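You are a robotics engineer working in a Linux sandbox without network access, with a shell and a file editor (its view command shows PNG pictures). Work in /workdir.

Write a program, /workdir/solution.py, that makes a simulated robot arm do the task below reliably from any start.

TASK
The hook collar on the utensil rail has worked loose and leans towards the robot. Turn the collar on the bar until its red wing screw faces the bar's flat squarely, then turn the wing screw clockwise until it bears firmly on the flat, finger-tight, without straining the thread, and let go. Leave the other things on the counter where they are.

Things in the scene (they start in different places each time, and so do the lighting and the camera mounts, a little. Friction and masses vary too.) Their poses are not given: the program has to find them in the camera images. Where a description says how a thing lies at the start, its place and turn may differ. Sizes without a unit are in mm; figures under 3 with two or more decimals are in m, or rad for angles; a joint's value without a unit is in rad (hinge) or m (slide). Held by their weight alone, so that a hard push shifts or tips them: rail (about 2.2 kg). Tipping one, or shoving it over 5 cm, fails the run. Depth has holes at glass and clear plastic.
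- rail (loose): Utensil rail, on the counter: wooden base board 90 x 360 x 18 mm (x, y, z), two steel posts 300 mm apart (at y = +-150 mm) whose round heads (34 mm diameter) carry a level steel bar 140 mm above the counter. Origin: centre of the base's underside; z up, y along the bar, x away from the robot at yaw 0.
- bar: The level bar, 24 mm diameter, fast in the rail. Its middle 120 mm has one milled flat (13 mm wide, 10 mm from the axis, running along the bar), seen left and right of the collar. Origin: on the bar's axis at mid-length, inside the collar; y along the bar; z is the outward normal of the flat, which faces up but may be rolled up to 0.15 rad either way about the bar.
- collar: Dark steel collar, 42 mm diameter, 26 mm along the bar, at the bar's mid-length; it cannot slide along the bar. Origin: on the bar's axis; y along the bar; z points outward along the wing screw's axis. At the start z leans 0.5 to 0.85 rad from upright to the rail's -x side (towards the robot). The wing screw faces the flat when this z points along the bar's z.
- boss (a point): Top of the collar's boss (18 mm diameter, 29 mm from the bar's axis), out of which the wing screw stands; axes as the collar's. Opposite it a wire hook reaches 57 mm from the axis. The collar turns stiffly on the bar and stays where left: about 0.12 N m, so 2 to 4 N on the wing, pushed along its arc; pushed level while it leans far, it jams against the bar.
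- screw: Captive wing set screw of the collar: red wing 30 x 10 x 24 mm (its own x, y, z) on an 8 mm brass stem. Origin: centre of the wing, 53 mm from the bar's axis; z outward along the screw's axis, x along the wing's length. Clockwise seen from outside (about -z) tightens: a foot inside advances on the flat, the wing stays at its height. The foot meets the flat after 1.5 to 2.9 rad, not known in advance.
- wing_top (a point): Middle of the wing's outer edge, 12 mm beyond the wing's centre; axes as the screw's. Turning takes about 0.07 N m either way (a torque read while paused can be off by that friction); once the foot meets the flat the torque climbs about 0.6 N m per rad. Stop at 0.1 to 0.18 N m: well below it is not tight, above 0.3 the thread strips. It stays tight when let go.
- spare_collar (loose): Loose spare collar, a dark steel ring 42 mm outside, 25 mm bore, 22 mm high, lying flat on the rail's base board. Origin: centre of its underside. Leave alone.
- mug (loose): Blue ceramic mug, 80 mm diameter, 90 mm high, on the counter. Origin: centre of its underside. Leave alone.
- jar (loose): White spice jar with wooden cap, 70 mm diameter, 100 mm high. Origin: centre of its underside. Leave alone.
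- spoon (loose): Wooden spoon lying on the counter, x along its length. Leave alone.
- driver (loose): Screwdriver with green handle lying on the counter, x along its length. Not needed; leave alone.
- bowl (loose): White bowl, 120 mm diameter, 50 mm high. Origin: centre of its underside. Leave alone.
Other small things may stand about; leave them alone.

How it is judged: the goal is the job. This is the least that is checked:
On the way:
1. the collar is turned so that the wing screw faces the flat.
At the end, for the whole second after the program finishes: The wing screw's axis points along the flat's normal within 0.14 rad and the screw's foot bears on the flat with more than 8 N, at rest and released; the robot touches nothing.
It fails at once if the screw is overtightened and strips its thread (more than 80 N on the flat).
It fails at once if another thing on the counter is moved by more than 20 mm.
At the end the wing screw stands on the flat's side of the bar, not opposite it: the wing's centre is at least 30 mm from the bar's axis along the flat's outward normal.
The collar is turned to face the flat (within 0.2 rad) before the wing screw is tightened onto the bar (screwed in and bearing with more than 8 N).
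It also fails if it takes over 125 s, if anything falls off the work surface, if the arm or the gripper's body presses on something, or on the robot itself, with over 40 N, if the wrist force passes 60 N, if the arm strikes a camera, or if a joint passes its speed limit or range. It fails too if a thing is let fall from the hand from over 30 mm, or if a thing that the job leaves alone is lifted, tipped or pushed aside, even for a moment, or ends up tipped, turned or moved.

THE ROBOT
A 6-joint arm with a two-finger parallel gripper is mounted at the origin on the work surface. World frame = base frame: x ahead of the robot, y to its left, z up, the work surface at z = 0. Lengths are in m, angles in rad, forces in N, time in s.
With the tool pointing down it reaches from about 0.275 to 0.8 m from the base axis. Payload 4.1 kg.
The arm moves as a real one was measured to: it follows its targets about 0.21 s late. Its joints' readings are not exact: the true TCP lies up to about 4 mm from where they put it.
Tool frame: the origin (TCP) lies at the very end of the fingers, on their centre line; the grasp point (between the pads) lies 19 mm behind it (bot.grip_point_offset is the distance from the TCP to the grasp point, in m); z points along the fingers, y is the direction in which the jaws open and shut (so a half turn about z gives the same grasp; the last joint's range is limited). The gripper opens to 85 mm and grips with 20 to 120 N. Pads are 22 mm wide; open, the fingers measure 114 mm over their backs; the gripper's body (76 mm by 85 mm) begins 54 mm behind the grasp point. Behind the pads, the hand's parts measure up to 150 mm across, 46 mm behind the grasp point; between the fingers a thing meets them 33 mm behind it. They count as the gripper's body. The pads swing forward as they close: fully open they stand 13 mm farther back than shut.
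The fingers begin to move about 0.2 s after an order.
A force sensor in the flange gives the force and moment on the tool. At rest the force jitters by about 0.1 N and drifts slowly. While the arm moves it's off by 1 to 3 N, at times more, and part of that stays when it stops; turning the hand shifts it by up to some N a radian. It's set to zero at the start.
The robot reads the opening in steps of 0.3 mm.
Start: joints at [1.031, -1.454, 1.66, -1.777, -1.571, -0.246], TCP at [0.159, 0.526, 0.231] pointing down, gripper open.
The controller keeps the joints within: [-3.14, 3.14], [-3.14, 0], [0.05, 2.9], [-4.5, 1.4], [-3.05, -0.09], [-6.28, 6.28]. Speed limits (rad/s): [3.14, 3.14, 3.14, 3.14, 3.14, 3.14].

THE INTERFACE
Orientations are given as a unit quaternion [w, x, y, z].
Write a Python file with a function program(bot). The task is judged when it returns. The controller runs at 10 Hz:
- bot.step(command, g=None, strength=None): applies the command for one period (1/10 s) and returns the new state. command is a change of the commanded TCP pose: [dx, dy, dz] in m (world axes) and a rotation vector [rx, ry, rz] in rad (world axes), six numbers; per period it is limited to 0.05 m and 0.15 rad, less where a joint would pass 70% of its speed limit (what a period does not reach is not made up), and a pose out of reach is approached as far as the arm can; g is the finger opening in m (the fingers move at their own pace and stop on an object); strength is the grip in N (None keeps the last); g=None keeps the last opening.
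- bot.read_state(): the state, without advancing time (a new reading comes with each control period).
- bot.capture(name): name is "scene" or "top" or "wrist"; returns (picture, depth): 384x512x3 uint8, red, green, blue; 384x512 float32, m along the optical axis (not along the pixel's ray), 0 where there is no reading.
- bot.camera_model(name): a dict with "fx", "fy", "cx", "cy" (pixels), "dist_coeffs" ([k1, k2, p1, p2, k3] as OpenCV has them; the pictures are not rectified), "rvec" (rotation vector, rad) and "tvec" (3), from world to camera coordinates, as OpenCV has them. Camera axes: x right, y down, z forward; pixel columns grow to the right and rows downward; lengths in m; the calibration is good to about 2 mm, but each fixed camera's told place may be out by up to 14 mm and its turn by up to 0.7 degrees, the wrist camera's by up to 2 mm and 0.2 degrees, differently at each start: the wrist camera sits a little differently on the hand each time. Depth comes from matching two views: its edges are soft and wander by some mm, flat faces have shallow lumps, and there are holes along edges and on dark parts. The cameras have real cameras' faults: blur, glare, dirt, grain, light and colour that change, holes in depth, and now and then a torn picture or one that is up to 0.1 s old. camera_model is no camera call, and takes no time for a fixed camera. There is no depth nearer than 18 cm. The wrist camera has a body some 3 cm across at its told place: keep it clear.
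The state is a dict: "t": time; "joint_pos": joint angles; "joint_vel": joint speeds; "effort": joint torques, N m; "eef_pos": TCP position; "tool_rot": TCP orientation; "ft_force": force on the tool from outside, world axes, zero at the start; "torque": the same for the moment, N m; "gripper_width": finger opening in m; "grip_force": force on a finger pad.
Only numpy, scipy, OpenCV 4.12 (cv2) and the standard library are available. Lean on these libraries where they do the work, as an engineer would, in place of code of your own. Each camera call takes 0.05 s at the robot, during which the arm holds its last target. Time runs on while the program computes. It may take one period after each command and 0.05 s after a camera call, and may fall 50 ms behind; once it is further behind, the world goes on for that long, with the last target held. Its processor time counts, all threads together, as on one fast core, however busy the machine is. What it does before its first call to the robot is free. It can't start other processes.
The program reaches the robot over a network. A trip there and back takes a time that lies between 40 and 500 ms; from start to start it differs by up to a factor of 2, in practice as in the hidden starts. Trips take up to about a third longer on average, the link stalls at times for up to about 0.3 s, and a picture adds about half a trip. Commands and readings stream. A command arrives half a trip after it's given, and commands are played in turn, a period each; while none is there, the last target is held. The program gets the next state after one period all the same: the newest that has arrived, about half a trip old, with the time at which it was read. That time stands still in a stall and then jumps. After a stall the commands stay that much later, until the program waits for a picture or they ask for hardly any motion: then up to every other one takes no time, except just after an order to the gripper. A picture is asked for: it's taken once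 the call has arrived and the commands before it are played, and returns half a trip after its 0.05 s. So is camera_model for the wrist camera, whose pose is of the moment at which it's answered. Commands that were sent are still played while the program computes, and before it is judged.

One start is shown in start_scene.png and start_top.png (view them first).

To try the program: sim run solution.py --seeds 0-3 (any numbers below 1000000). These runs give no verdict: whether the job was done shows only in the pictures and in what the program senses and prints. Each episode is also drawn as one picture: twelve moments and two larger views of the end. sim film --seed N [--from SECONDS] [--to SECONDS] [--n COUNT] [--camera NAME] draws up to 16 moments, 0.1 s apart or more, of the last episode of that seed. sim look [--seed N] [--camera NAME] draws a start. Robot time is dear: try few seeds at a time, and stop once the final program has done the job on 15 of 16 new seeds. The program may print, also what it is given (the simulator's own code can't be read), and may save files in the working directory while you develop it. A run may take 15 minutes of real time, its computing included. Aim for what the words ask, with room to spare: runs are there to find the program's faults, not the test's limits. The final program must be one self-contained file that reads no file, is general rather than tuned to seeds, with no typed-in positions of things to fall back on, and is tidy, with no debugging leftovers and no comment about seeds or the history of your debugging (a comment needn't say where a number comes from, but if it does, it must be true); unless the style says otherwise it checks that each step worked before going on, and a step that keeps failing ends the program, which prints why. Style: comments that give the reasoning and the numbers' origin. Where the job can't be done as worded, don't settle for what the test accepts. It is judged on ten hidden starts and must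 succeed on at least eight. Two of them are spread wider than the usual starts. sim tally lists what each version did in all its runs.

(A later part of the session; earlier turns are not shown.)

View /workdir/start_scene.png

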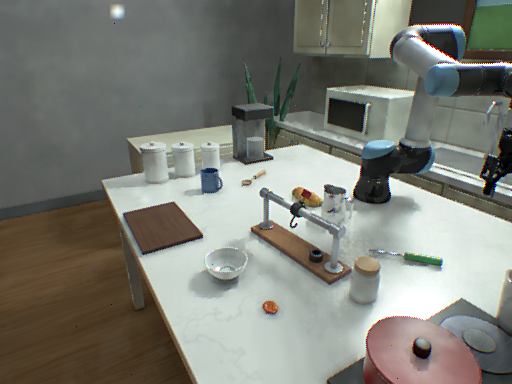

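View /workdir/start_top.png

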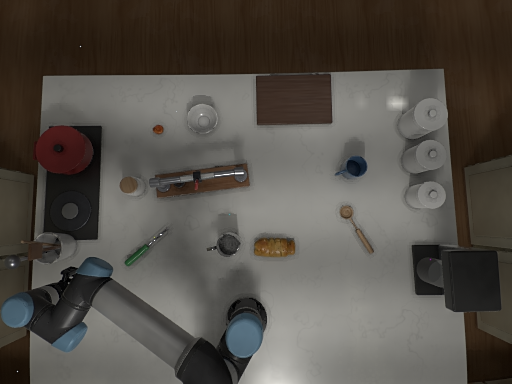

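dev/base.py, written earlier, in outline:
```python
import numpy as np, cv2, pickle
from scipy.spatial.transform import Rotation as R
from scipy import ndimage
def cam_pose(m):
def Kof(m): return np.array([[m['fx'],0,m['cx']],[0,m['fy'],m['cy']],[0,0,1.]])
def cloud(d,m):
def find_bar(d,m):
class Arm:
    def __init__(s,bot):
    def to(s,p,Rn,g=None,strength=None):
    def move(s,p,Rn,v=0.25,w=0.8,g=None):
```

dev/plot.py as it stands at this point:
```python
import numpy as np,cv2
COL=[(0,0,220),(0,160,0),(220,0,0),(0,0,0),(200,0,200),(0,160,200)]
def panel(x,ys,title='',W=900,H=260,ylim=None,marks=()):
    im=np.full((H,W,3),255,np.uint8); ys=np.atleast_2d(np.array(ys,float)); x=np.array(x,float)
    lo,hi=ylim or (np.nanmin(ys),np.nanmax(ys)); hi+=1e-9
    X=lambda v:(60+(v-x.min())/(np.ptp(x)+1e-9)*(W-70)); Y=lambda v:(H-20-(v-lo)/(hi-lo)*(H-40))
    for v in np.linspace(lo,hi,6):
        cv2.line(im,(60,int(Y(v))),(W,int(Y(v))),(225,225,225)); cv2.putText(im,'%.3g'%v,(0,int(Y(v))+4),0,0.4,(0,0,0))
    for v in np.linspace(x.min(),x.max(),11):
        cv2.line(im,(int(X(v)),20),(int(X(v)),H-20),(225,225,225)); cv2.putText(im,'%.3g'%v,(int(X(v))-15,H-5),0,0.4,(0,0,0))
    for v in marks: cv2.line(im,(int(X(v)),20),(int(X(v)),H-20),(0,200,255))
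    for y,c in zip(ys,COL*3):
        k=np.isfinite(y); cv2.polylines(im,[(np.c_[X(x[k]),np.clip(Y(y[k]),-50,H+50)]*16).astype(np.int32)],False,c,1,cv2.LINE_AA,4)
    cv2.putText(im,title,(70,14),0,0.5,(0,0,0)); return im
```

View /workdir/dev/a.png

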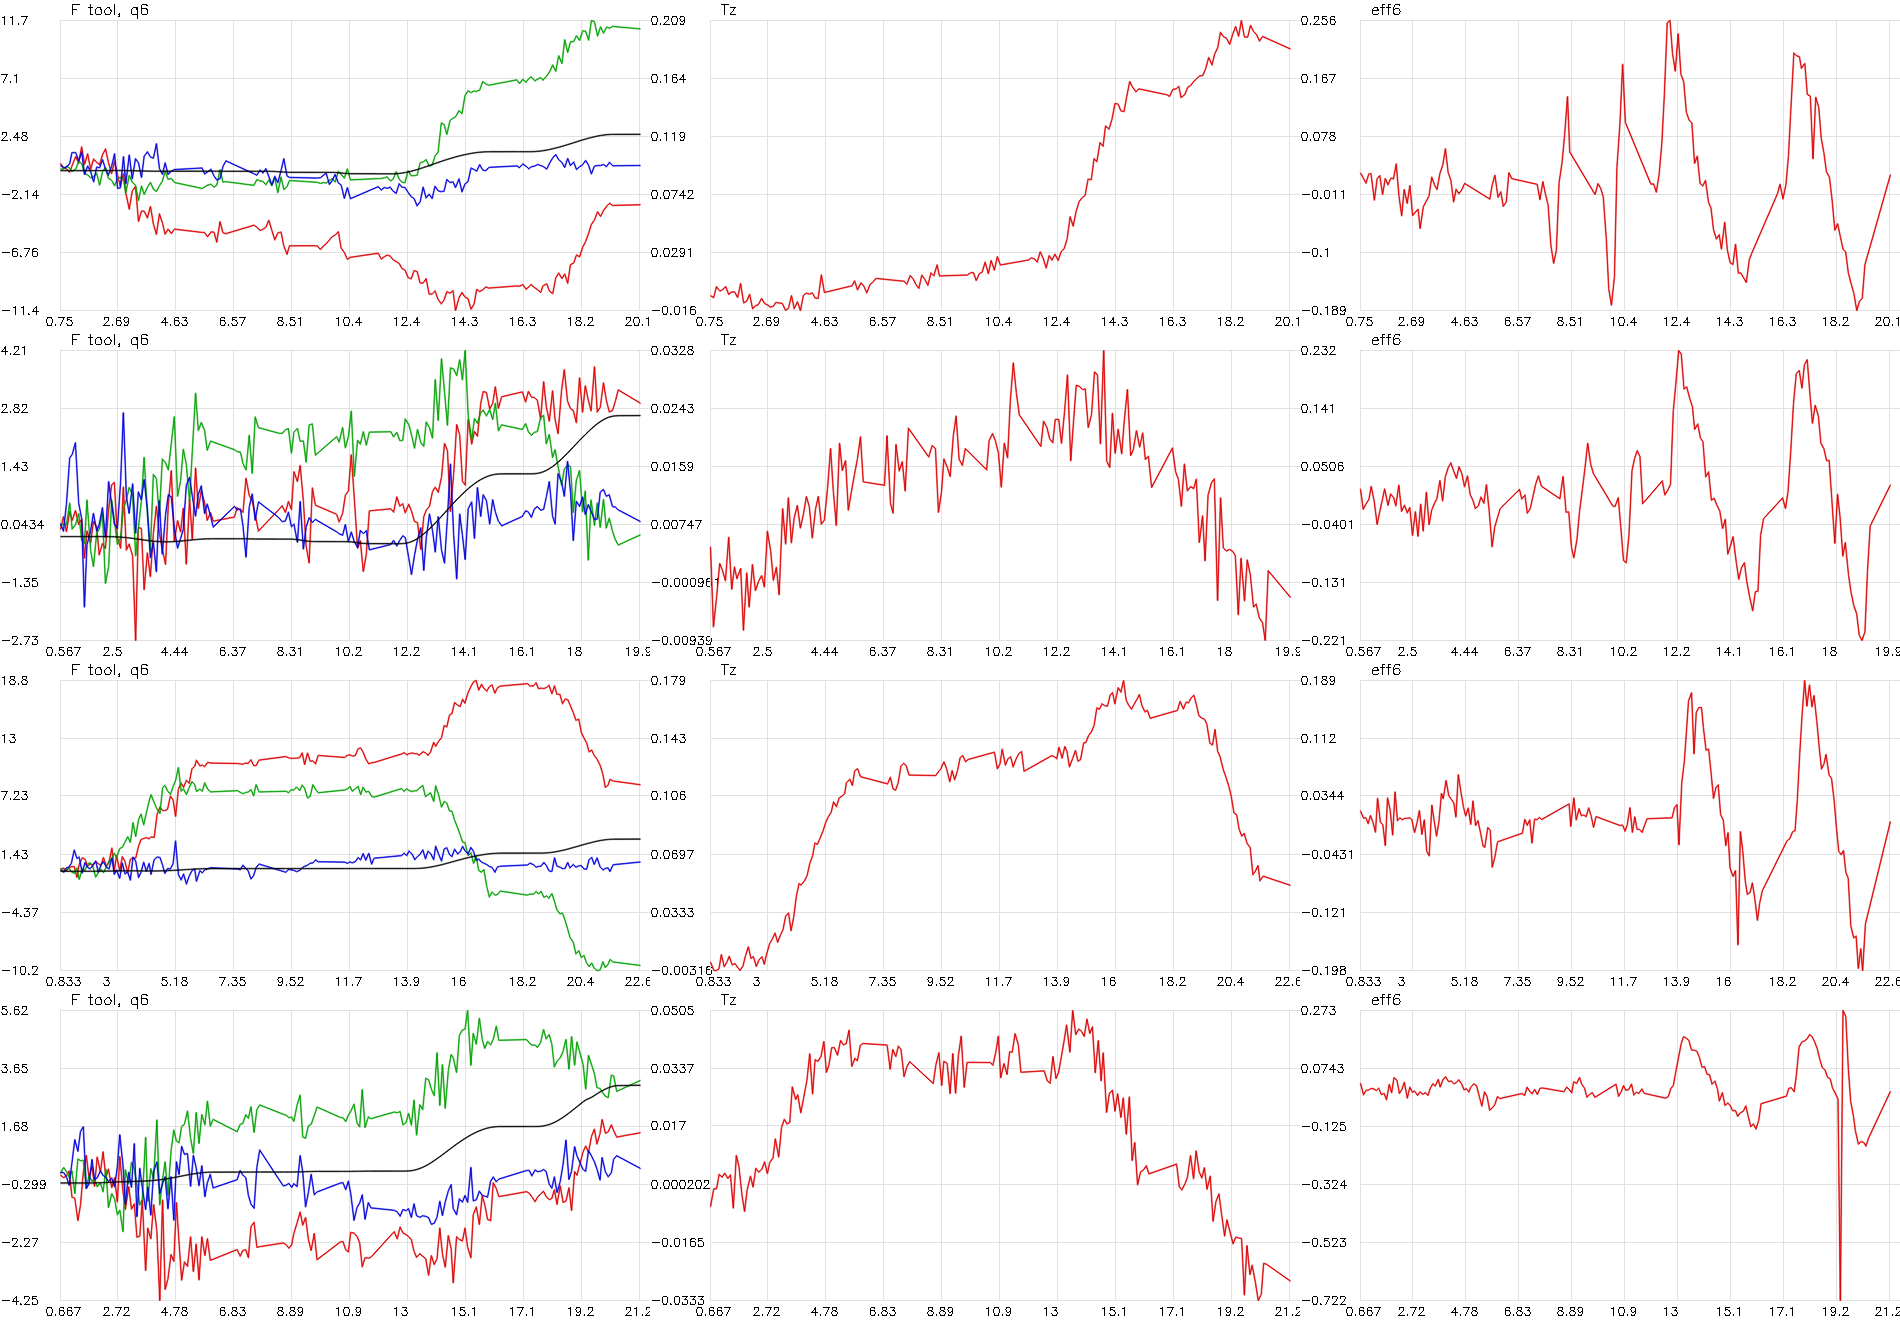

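```bash
cd /workdir; cat > dev/v4.py <<'E'
import pickle,glob,sys
sys.path.insert(0,'dev')
from base import *; from plot import *
np.set_printoptions(precision=3,suppress=True,linewidth=150)
rows=[]
for k,f in enumerate(sorted(glob.glob('dev/p1_*.pkl'))):
    L=pickle.load(open(f,'rb'))['log']; t=[l[0]['t'] for l in L]
    Rt=R.from_quat([l[0]['tool_rot'] for l in L],scalar_first=True)
    F=np.array([l[0]['ft_force'] for l in L]);T=np.array([l[0]['torque'] for l in L])
    X=np.c_[Rt.as_matrix().reshape(-1,9),np.ones(len(L))]
    for name,Y in [('world',np.c_[F,T]),('tool',np.c_[Rt.inv().apply(F),Rt.inv().apply(T)])]:
        C=np.linalg.solve(X.T@X+1e-3*np.eye(10),X.T@Y); r=Y-X@C; print(name,r.std(0))
    rows.append(np.hstack([panel(t,r[:,:3].T,'F',900,330),panel(t,r[:,3:].T,'T',900,330)]))
cv2.imwrite('dev/a.png',np.vstack(rows))
E
python3 dev/v4.py
```

View /workdir/dev/a.png

```text
world [0.501 0.457 0.573 0.013 0.021 0.005]
tool [0.519 0.422 0.57  0.013 0.021 0.005]
world [0.574 0.463 0.57  0.008 0.02  0.004]
tool [0.554 0.487 0.552 0.01  0.02  0.004]
world [0.457 0.527 0.53  0.012 0.018 0.004]
tool [0.508 0.484 0.535 0.01  0.019 0.004]
world [0.568 0.546 0.511 0.009 0.018 0.005]
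tool [0.587 0.526 0.505 0.009 0.019 0.005]
```

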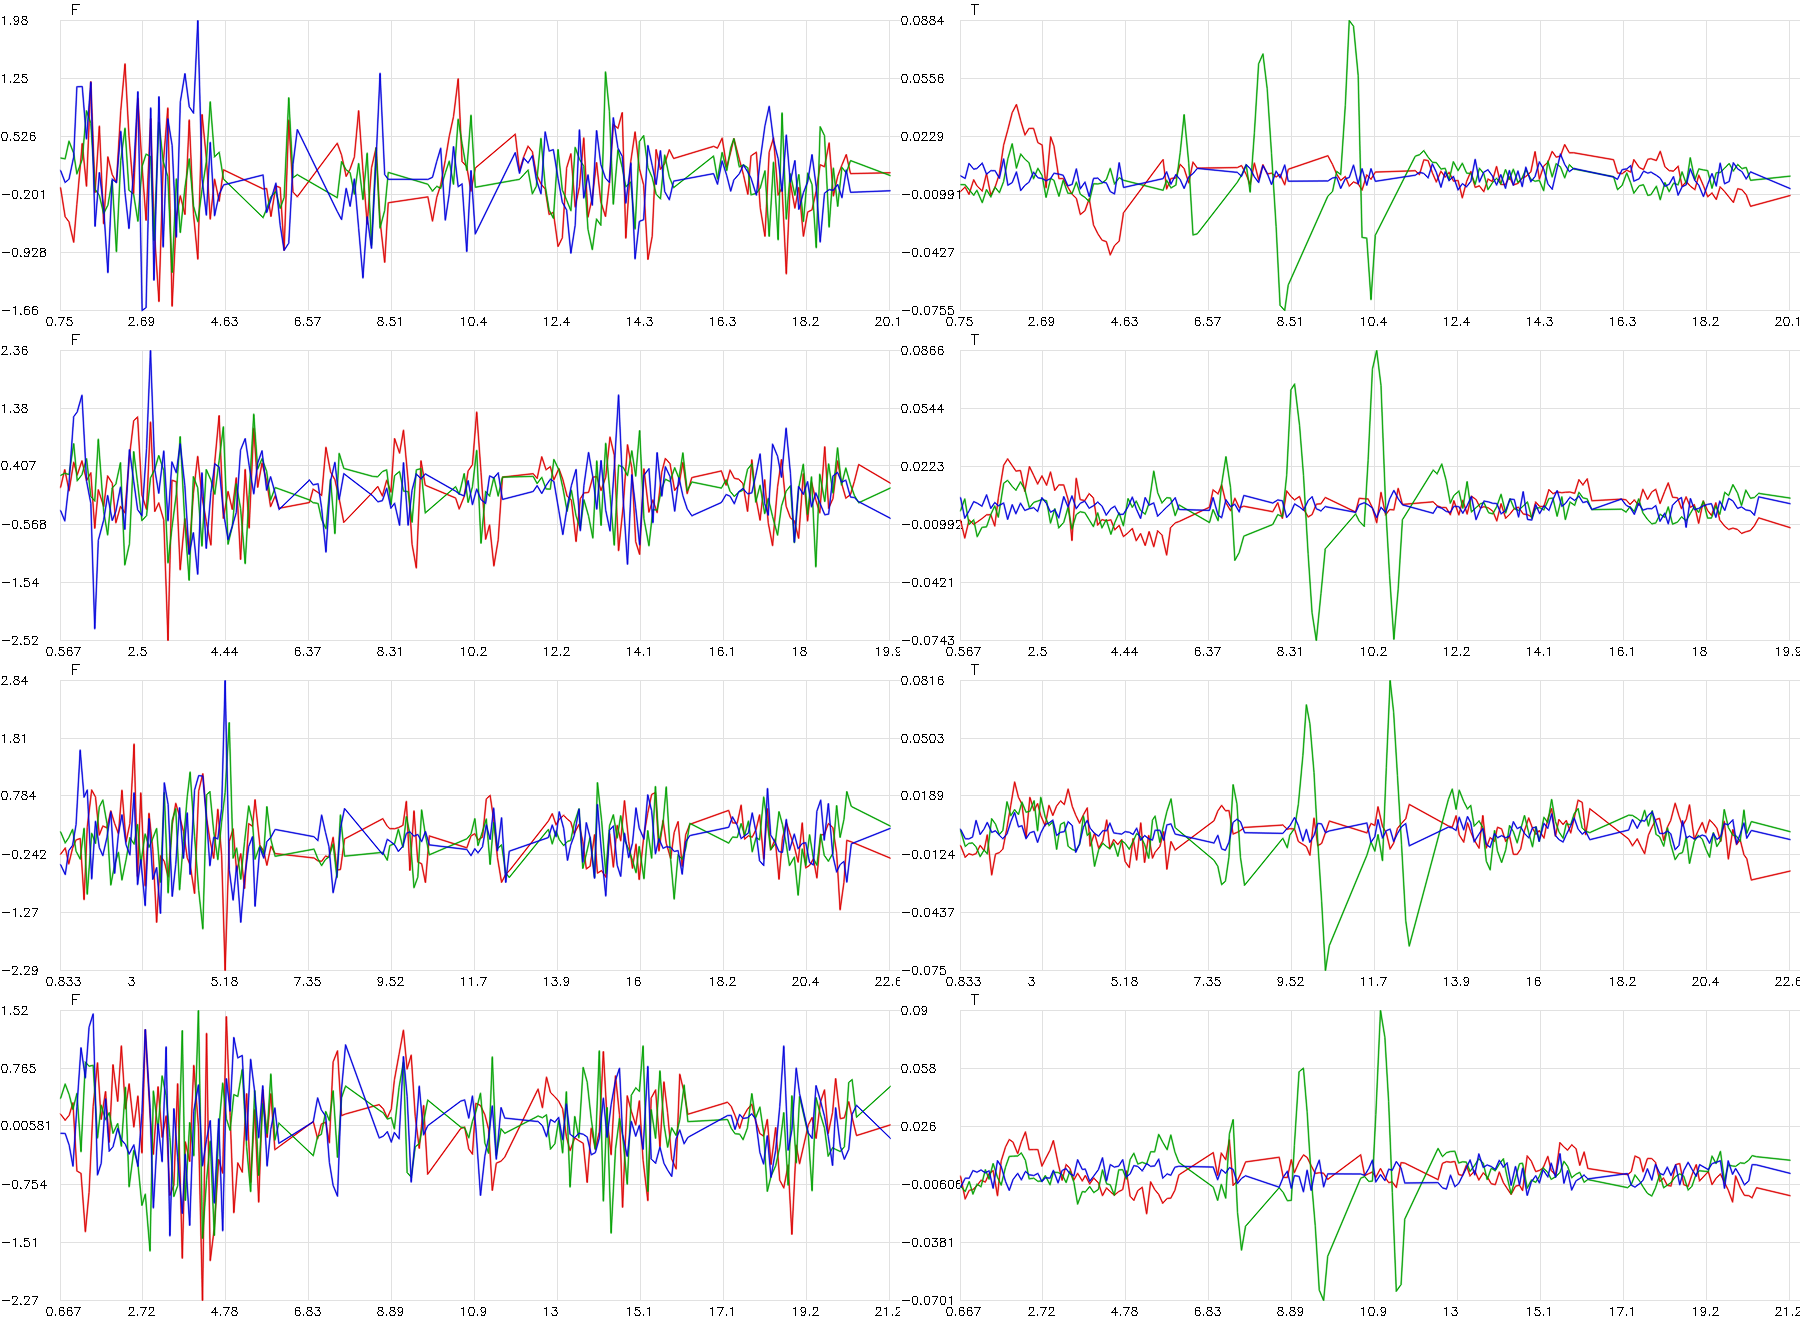

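```bash
cd /workdir; cat > dev/vis.py <<'E'
import itertools
from dataclasses import dataclass, replace
import cv2, numpy as np
from scipy import ndimage
from scipy.optimize import least_squares
from scipy.spatial.transform import Rotation as Rot

BAR_HEIGHT=0.140; BAR_RADIUS=0.012; COLLAR_RADIUS=0.021; FLAT_DEPTH=0.010
WING_HALF=np.array([0.015,0.005,0.012]); WING_CENTRE=0.053; WING_ROUND=0.002

def unit(v): return v/np.linalg.norm(v,axis=-1,keepdims=True)

class View:
    def __init__(self,picture,depth,model):
        self.depth=depth
        self.picture=picture.astype(np.float32)/max(np.median(picture),1.0)
        self.K=np.array([[model['fx'],0,model['cx']],[0,model['fy'],model['cy']],[0,0,1.0]])
        self.dist=np.asarray(model['dist_coeffs'],float)
        self.told_rot=Rot.from_rotvec(model['rvec']).inv().as_matrix()
        self.told_pos=-self.told_rot@np.asarray(model['tvec'])
    def pose(self,mount):
        return self.told_rot@cv2.Rodrigues(mount[3:])[0], self.told_pos+self.told_rot@mount[:3]
    def rays(self,pixels):
        xy=cv2.undistortPoints(np.asarray(pixels,float).reshape(-1,1,2),self.K,self.dist)[:,0]
        return np.c_[xy,np.ones(len(xy))]
    def project(self,points,mount):
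        rot,pos=self.pose(mount)
        local=(points.reshape(-1,3)-pos)@rot
        return cv2.projectPoints(local,np.zeros(3),np.zeros(3),self.K,self.dist)[0].reshape(points.shape[:-1]+(2,))
    def sample(self,pixels):
        p=pixels.astype(np.float32)
        return cv2.remap(self.picture,p[...,0],p[...,1],cv2.INTER_CUBIC,borderMode=cv2.BORDER_REPLICATE)
    def cloud(self,mount):
        v,u=np.nonzero(self.depth>0)
        rot,pos=self.pose(mount)
        return (self.rays(np.c_[u,v])*self.depth[v,u,None])@rot.T+pos,(v,u)

def rail_axes(s): return cv2.Rodrigues(np.array([0,0,s[3]]))[0]
def screw_axes(s): return rail_axes(s)@cv2.Rodrigues(np.array([0,s[4],0]))[0]@cv2.Rodrigues(np.array([0,0,s[5]]))[0]

def coarse(view,centre,yaw,mount):
    pts,(v,u)=view.cloud(mount)
    s=np.r_[centre[:2],BAR_HEIGHT,yaw,0,0]
    for reach in (0.04,0.018):
        q=(pts-s[:3])@rail_axes(s)
        on=(abs(q[:,0])<reach)&(abs(q[:,1])>0.045)&(abs(q[:,1])<0.12)&(abs(q[:,2]-0.005)<0.015)
        slope,off=np.polyfit(q[on,1],q[on,0],1)
        s[:3]+=rail_axes(s)[:,0]*off; s[3]-=np.arctan(slope)
    s[2]+=np.median(q[on,2])-0.010
    q=(pts-s[:3])@rail_axes(s); r=np.hypot(q[:,0],q[:,2])
    w=q[(abs(q[:,1])<0.05)&(r>0.04)&(r<0.075)&(q[:,2]>0.01)]
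    w=w[np.linalg.norm(w-np.median(w,0),axis=1)<0.025]
    mid=w.mean(0); s[:3]+=rail_axes(s)[:,1]*mid[1]; s[4]=np.arctan2(mid[0],mid[2])
    w=(w-[0,mid[1],0])
    def res(x):
        t=np.r_[0,0,0,0,x[1],x[2]]
        e=abs((w-[0,x[0],0])@screw_axes(t)-[0,0,WING_CENTRE])-WING_HALF+WING_ROUND
        return np.linalg.norm(np.maximum(e,0),axis=1)+np.minimum(e.max(1),0)-WING_ROUND
    fits=[least_squares(res,[0,s[4],a],loss='soft_l1',f_scale=0.001,x_scale=[0.001,0.02,0.1],max_nfev=15) for a in (-1,0,1)]
    x=min(fits,key=lambda f:f.cost).x
    s[:3]+=rail_axes(s)[:,1]*x[0]; s[4:]=x[1:]
    return s,len(w)

CORNERS=np.array(list(itertools.product((-1,1),repeat=3)))*(WING_HALF-WING_ROUND)+[0,0,WING_CENTRE]

def outline(view,s,mount):
    """rows: on_wing, point(3), dir(3), signed radius"""
    rot,pos=view.pose(mount); rows=[]
    for y in np.r_[-0.125:-0.02:0.007,0.025:0.13:0.007]:
        for side in (-1,1): rows.append([0,0,y,0,0,1,0,side*BAR_RADIUS])
    S=screw_axes(s)
    px=view.project(CORNERS@S.T+s[:3],mount)
    hull=cv2.convexHull(px.astype(np.float32),returnPoints=False)[:,0]
    eye=(pos-s[:3])@S
    for i,j in zip(hull,np.roll(hull,-1)):
        a,b=CORNERS[i],CORNERS[j]; d=unit(b-a)
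        side=np.sign(np.cross(a-eye,d)@(a-CORNERS.mean(0)))
        n=int(np.linalg.norm(px[i]-px[j])/3)
        for t in (np.arange(n)+0.5)/max(n,1): rows.append([1,*(a+t*(b-a)),*d,side*WING_ROUND])
    return np.array(rows)

def in_world(rows,s):
    A=np.where(rows[:,0,None,None]>0,screw_axes(s),rail_axes(s))
    return np.einsum('nij,nj->ni',A,rows[:,1:4])+s[:3],np.einsum('nij,nj->ni',A,rows[:,4:7])

def match(view,s,mount,reach):
    rows=outline(view,s,mount); p,d=in_world(rows,s); _,eye=view.pose(mount)
    out=unit(np.cross(p-eye,d))*np.sign(rows[:,7:]); p=p+out*abs(rows[:,7:])
    px=view.project(p,mount); tang=unit(view.project(p+d*0.001,mount)-px)
    nrm=tang[:,::-1]*[1,-1]; nrm*=np.sign(np.sum(nrm*(view.project(p+out*0.001,mount)-px),1))[:,None]
    step=0.25; offs=np.arange(-reach-2,reach+2.01,step)
    span=np.where(rows[:,0]>0,0.6,2.0)[:,None,None]
    prof=np.mean([view.sample(px[:,None]+offs[:,None]*nrm[:,None]+k*span*tang[:,None]) for k in (-2,-1,0,1,2)],0)
    g=ndimage.gaussian_filter1d(prof,0.6/step,axis=1,order=1)/step
    red=np.maximum(-(g[...,0]-g[...,1]),0)
    strength=np.where(rows[:,:1]>0,red,np.linalg.norm(g,axis=2)/np.sqrt(3))
    k=np.argmax(strength*np.exp(-0.5*(offs/reach)**2)*(abs(offs)<=reach),1); i=np.arange(len(k))
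    win=np.clip(k[:,None]+np.arange(-3,4),0,len(offs)-1)
    k=np.clip(win[i,np.argmax(strength[i[:,None],win],1)],1,len(offs)-2)
    a,b,c=strength[i,k-1],strength[i,k],strength[i,k+1]
    ok=(b>a)&(b>=c)&(b>0.02)&(px>4).all(1)&(px<np.array(view.depth.shape[::-1])-5).all(1)
    sub=offs[k]+step*0.5*(a-c)/np.minimum(a-2*b+c,-1e-9)
    found=(px+sub[:,None]*nrm)[ok]
    return rows[ok],view.rays(found),found,px

def misses(view,rows,rays,s,mount):
    rot,eye=view.pose(mount); p,d=in_world(rows,s)
    n=unit(np.cross(rays@rot.T,d))
    return (np.sum((eye-p)*n,1)-rows[:,7])*np.sign(rows[:,7])

def refine(views,s,mount,reaches=(6,3,2)):
    x=np.r_[s,mount,0,0]; sig=np.r_[[0.0015]*3,[0.002]*3]
    for reach in reaches:
        M=[match(v,x[:6],x[6:12],reach) for v in views]
        def res(x):
            r=[misses(v,m[0],m[1],x[:6],x[6:12])-x[12+m[0][:,0].astype(int)] for v,m in zip(views,M)]
            return np.r_[np.concatenate(r)/0.0003,x[6:12]/sig*2]
        f=least_squares(res,x,loss='soft_l1',x_scale=np.r_[[0.001]*3,0.01,0.02,0.05,sig,0.001,0.001],max_nfev=10); x=f.x
    return x,M,[misses(v,m[0],m[1],x[:6],x[6:12])-x[12+m[0][:,0].astype(int)] for v,m in zip(views,M)]
E
cat > dev/v5.py <<'E'
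import pickle,glob,sys,time
sys.path.insert(0,'dev')
from vis import *
np.set_printoptions(precision=3,suppress=True,linewidth=150)
rows=[];res=[]
sc=np.r_[1e3,1e3,1e3,1,1,1,[1e3]*8]
for k,f in enumerate(sorted(glob.glob('dev/p1_*.pkl'))):
    o=pickle.load(open(f,'rb')); V=[View(*v[:3]) for v in o['views']]; b=o['bar']
    t=time.time()
    for v in V[::-1]:
        s,n=coarse(v,b[1],np.arctan2(-b[2][0],b[2][1]),np.zeros(6)); print(s*sc[:6],n)
    print(time.time()-t); t=time.time()
    for sub in ([0,4,5],[2,4,5],[1,3,4,5],range(6)):
        x,M,r=refine([V[i] for i in sub],s,np.zeros(6)); print(x*sc,time.time()-t);t=time.time()
    print([ (round(np.median(abs(e[m[0][:,0]==0]))*1e3,2),round(np.median(abs(e[m[0][:,0]==1]))*1e3,2)) for e,m in zip(r,M)].__repr__().replace('np.float64',''))
    row=[]
    for v,m in zip(V,M):
        c=v.project(x[:3]+screw_axes(x)[:,2]*0.035,x[6:12]).astype(int)-50
        im=cv2.resize(np.clip(v.picture[c[1]:c[1]+100,c[0]:c[0]+100,::-1]*160,0,255).astype(np.uint8),None,fx=3.2,fy=3.2,interpolation=cv2.INTER_CUBIC)
        for P,col in ((m[3],(0,255,0)),(m[2],(255,0,0))):
            for p in P: cv2.circle(im,tuple((((p-c+0.5)*3.2-0.5)*16).astype(int)),12,col,-1,cv2.LINE_AA,4)
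        row.append(im)
    rows.append(np.hstack(row)); res.append(x)
cv2.imwrite('dev/a.png',np.vstack(rows)); np.save('dev/fits.npy',res)
E
OMP_NUM_THREADS=1 python3 dev/v5.py
```

View /workdir/dev/a.png

```text
[439.644 133.131 139.974   0.351  -0.622  -0.744] 817
[444.005 136.719 139.607   0.321  -0.675  -0.744] 792
[435.881 136.567 139.068   0.353  -0.63   -0.738] 944
[438.733 136.933 139.504   0.345  -0.665  -0.715] 851
[439.525 143.19  139.562   0.348  -0.545  -0.807] 650
[441.672 138.315 139.816   0.347  -0.704  -0.727] 658
0.8956470489501953
[440.25  135.459 140.547   0.347  -0.645  -0.743   2.085  -0.49   -0.144   0.153   0.379   0.017   0.028  -0.492] 0.36778759956359863
[440.425 135.256 138.96    0.348  -0.643  -0.743   1.93   -1.058   0.414  -0.227   0.546  -0.413   0.1    -0.416] 0.43064093589782715
[440.292 135.304 139.333   0.348  -0.642  -0.745   1.819  -0.819   0.479   0.508   1.425  -0.222   0.066  -0.505] 0.42453575134277344
[440.291 135.385 139.327   0.349  -0.642  -0.743   1.426  -0.847   0.932   0.341   3.065  -0.951   0.051  -0.556] 0.7156524658203125
[((0.08), (0.08)), ((0.07), (0.1)), ((0.14), (0.17)), ((0.06), (0.22)), ((0.1), (0.23)), ((0.13), (0.15))]
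[563.522  -2.448 139.854   0.052  -0.599  -0.448] 684
[569.403  -2.359 139.908   0.031  -0.69   -0.292] 790
[562.811  -2.479 139.552   0.058  -0.614  -0.246] 812
[565.954  -1.554 140.014   0.055  -0.652  -0.349] 783
[568.746  -0.96  139.442   0.051  -0.697  -0.359] 781
[568.92   -0.763 139.9     0.052  -0.701  -0.348] 586
1.0285236835479736
[566.224  -1.886 140.378   0.053  -0.651  -0.297   0.436   0.206   0.068  -0.042   1.984   0.062   0.138  -0.525] 0.3790137767791748
[566.225  -1.899 139.044   0.053  -0.651  -0.293   0.486  -0.272   0.69   -0.127   1.733   0.032   0.253  -0.478] 0.4025557041168213
[566.191  -2.011 138.916   0.056  -0.648  -0.289   0.026  -0.184   1.581   0.342   3.516  -2.707   0.134  -0.584] 0.49048590660095215
[566.143  -1.883 138.925   0.058  -0.65   -0.294  -0.308  -0.206   1.483   0.196   5.11   -4.562   0.155  -0.547] 0.6984877586364746
[((0.21), (0.13)), ((0.2), (0.25)), ((0.26), (0.33)), ((0.11), (0.44)), ((0.12), (0.22)), ((0.1), (0.2))]
[562.804 -93.72  139.12   -0.399  -0.8    -0.454] 855
[567.152 -94.427 139.031  -0.423  -0.857  -0.35 ] 587
[560.788 -92.115 137.926  -0.392  -0.792  -0.461] 1035
[563.369 -92.862 138.618  -0.397  -0.83   -0.46 ] 1014
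[566.018 -93.611 138.861  -0.396  -0.861  -0.478] 965
[566.272 -93.469 138.917  -0.398  -0.862  -0.454] 667
1.0433228015899658
[564.345 -93.234 141.396  -0.398  -0.825  -0.468  -0.166  -0.4    -0.123   0.41    1.946   0.225   0.103  -0.653] 0.5230813026428223
[564.245 -93.422 138.083  -0.398  -0.824  -0.468  -0.367  -1.655   0.499  -0.237   2.402  -0.012   0.273  -0.508] 0.41486668586730957
[564.261 -93.252 138.973  -0.398  -0.823  -0.459  -0.721  -1.173   1.783   0.67    4.373   0.312   0.13   -0.558] 0.5773522853851318
[564.266 -93.272 138.893  -0.397  -0.821  -0.464  -1.021  -1.278   2.352   0.254   5.721   0.013   0.098  -0.686] 0.7881896495819092
[((0.09), (0.22)), ((0.1), (0.11)), ((0.15), (0.17)), ((0.15), (0.23)), ((0.15), (0.27)), ((0.14), (0.32))]
[607.266  -5.661 138.262  -0.34   -0.722  -0.002] 718
[610.209  -6.004 138.257  -0.355  -0.781   0.103] 986
[604.607  -4.726 136.959  -0.336  -0.718  -0.065] 798
[606.66   -5.98  137.708  -0.34   -0.763   0.03 ] 678
[611.986   1.769 138.062  -0.34   -0.716   2.119] 521
[611.938   1.958 138.17   -0.341  -0.746  -0.84 ] 279
0.9537253379821777
[610.806   0.728 148.853  -0.34   -0.657  -0.735   0.119   1.881   0.252  -0.246   0.288  -0.126  -0.422  -1.467] 0.4424474239349365
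[609.162  -1.179 141.852  -0.34   -0.708  -0.472   0.478  -0.959   1.872   0.029   1.299  -0.308  -0.135  -0.766] 0.4229426383972168
[610.004  -0.731 138.767  -0.34   -0.711  -0.532   0.021  -1.414   5.025   0.047   0.731  -0.162  -0.165  -0.77 ] 0.6371757984161377
[610.317  -0.411 138.619  -0.339  -0.691  -0.564  -0.427  -1.587   9.173  -0.709   2.786  -0.364  -0.379  -1.024] 0.8871216773986816
[((0.21), (0.39)), ((0.19), (0.1)), ((0.22), (0.15)), ((0.13), (0.35)), ((0.11), (0.28)), ((0.19), (0.31))]
```

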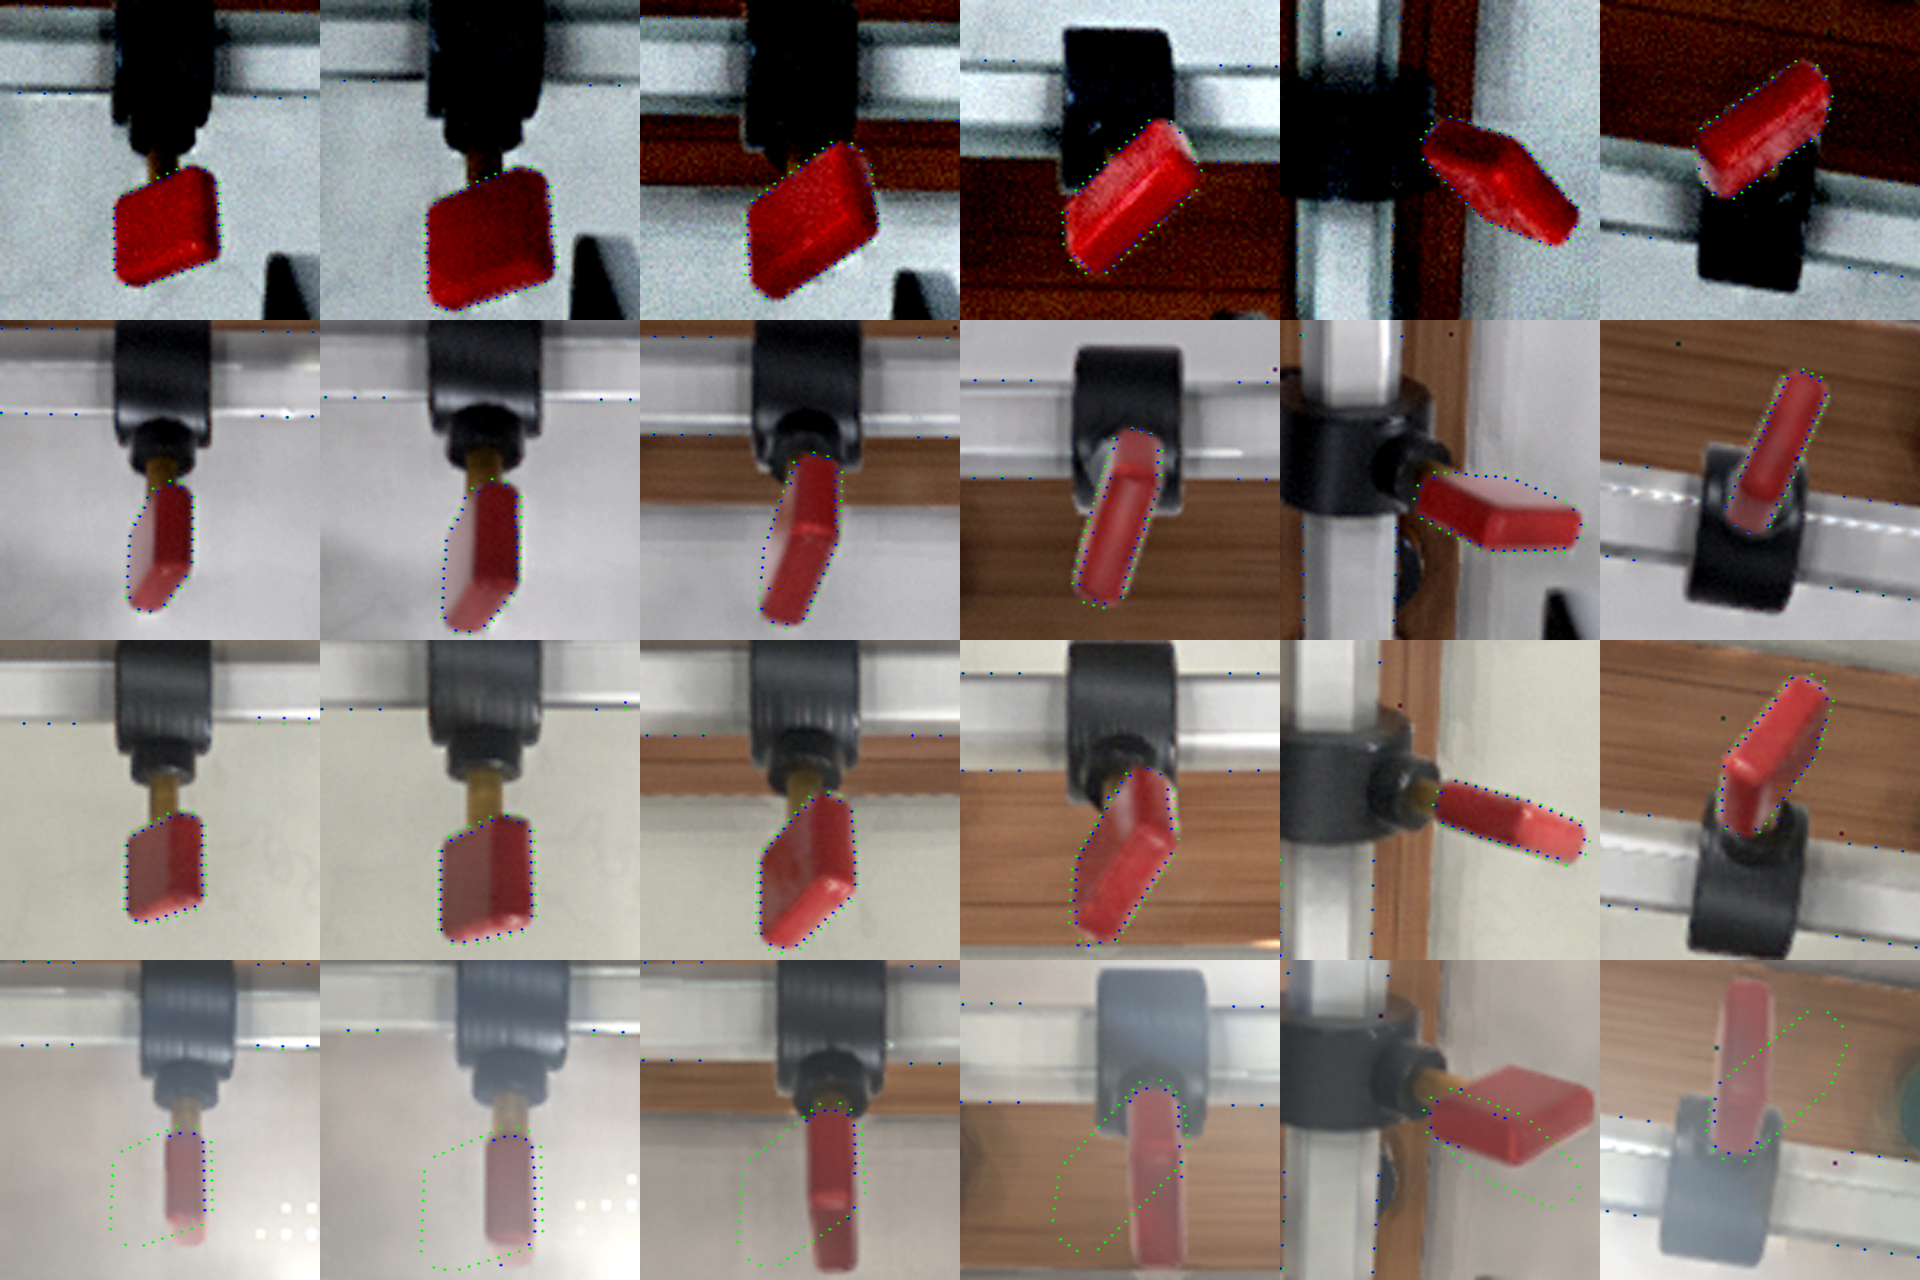

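```bash
cd /workdir; cat > dev/v6.py <<'E'
import pickle,glob,sys,time
sys.path.insert(0,'dev')
from vis import *; from plot import *
np.set_printoptions(precision=3,suppress=True,linewidth=150)
rows=[];rows2=[]
for k,f in enumerate(sorted(glob.glob('dev/p1_*.pkl'))):
    o=pickle.load(open(f,'rb')); V=[View(*v[:3]) for v in o['views']]; b=o['bar']
    s,n=coarse(V[2],b[1],np.arctan2(-b[2][0],b[2][1]),np.zeros(6))
    x,M,r=refine(V,s,np.zeros(6)); s=x[:6]; mount=x[6:12]; A=rail_axes(s)
    row=[];P=[];dep=[]
    ang=np.linspace(-1.3,1.3,261)
    for v in V:
        y=np.r_[-0.055:-0.022:0.0007,0.022:0.055:0.0007]
        p=np.stack(np.broadcast_arrays(0.012*np.sin(ang)[:,None],y[None],0.012*np.cos(ang)[:,None]),-1)
        I=v.sample(v.project(p@A.T+s[:3],mount)); P.append(I.mean((1,2)))
        row.append(cv2.resize(np.clip(I[:,:,::-1]/np.percentile(I,99)*240,0,255).astype(np.uint8),(300,261)))
        q=(v.cloud(mount)[0]-s[:3])@A; q=q[(abs(q[:,1])>0.024)&(abs(q[:,1])<0.055)&(abs(q[:,0])<0.004)&(abs(q[:,2]-0.01)<0.004)]
        dep.append(-np.polyfit(q[:,0],q[:,2],1)[0])
    print(np.array(dep))
    rows.append(np.hstack(row)); rows2.append(np.hstack([panel(ang,P,'',900,260),panel(ang,np.gradient(P,axis=1),'',900,260)]))
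cv2.imwrite('dev/a.png',np.vstack(rows+rows2))
E
OMP_NUM_THREADS=1 python3 dev/v6.py
```

View /workdir/dev/a.png

```text
[-0.009 -0.039 -0.06  -0.062 -0.017 -0.036]
[-0.134 -0.12  -0.108 -0.111 -0.108 -0.125]
[0.083 0.085 0.096 0.07  0.092 0.073]
[0.043 0.037 0.037 0.011 0.025 0.019]
```

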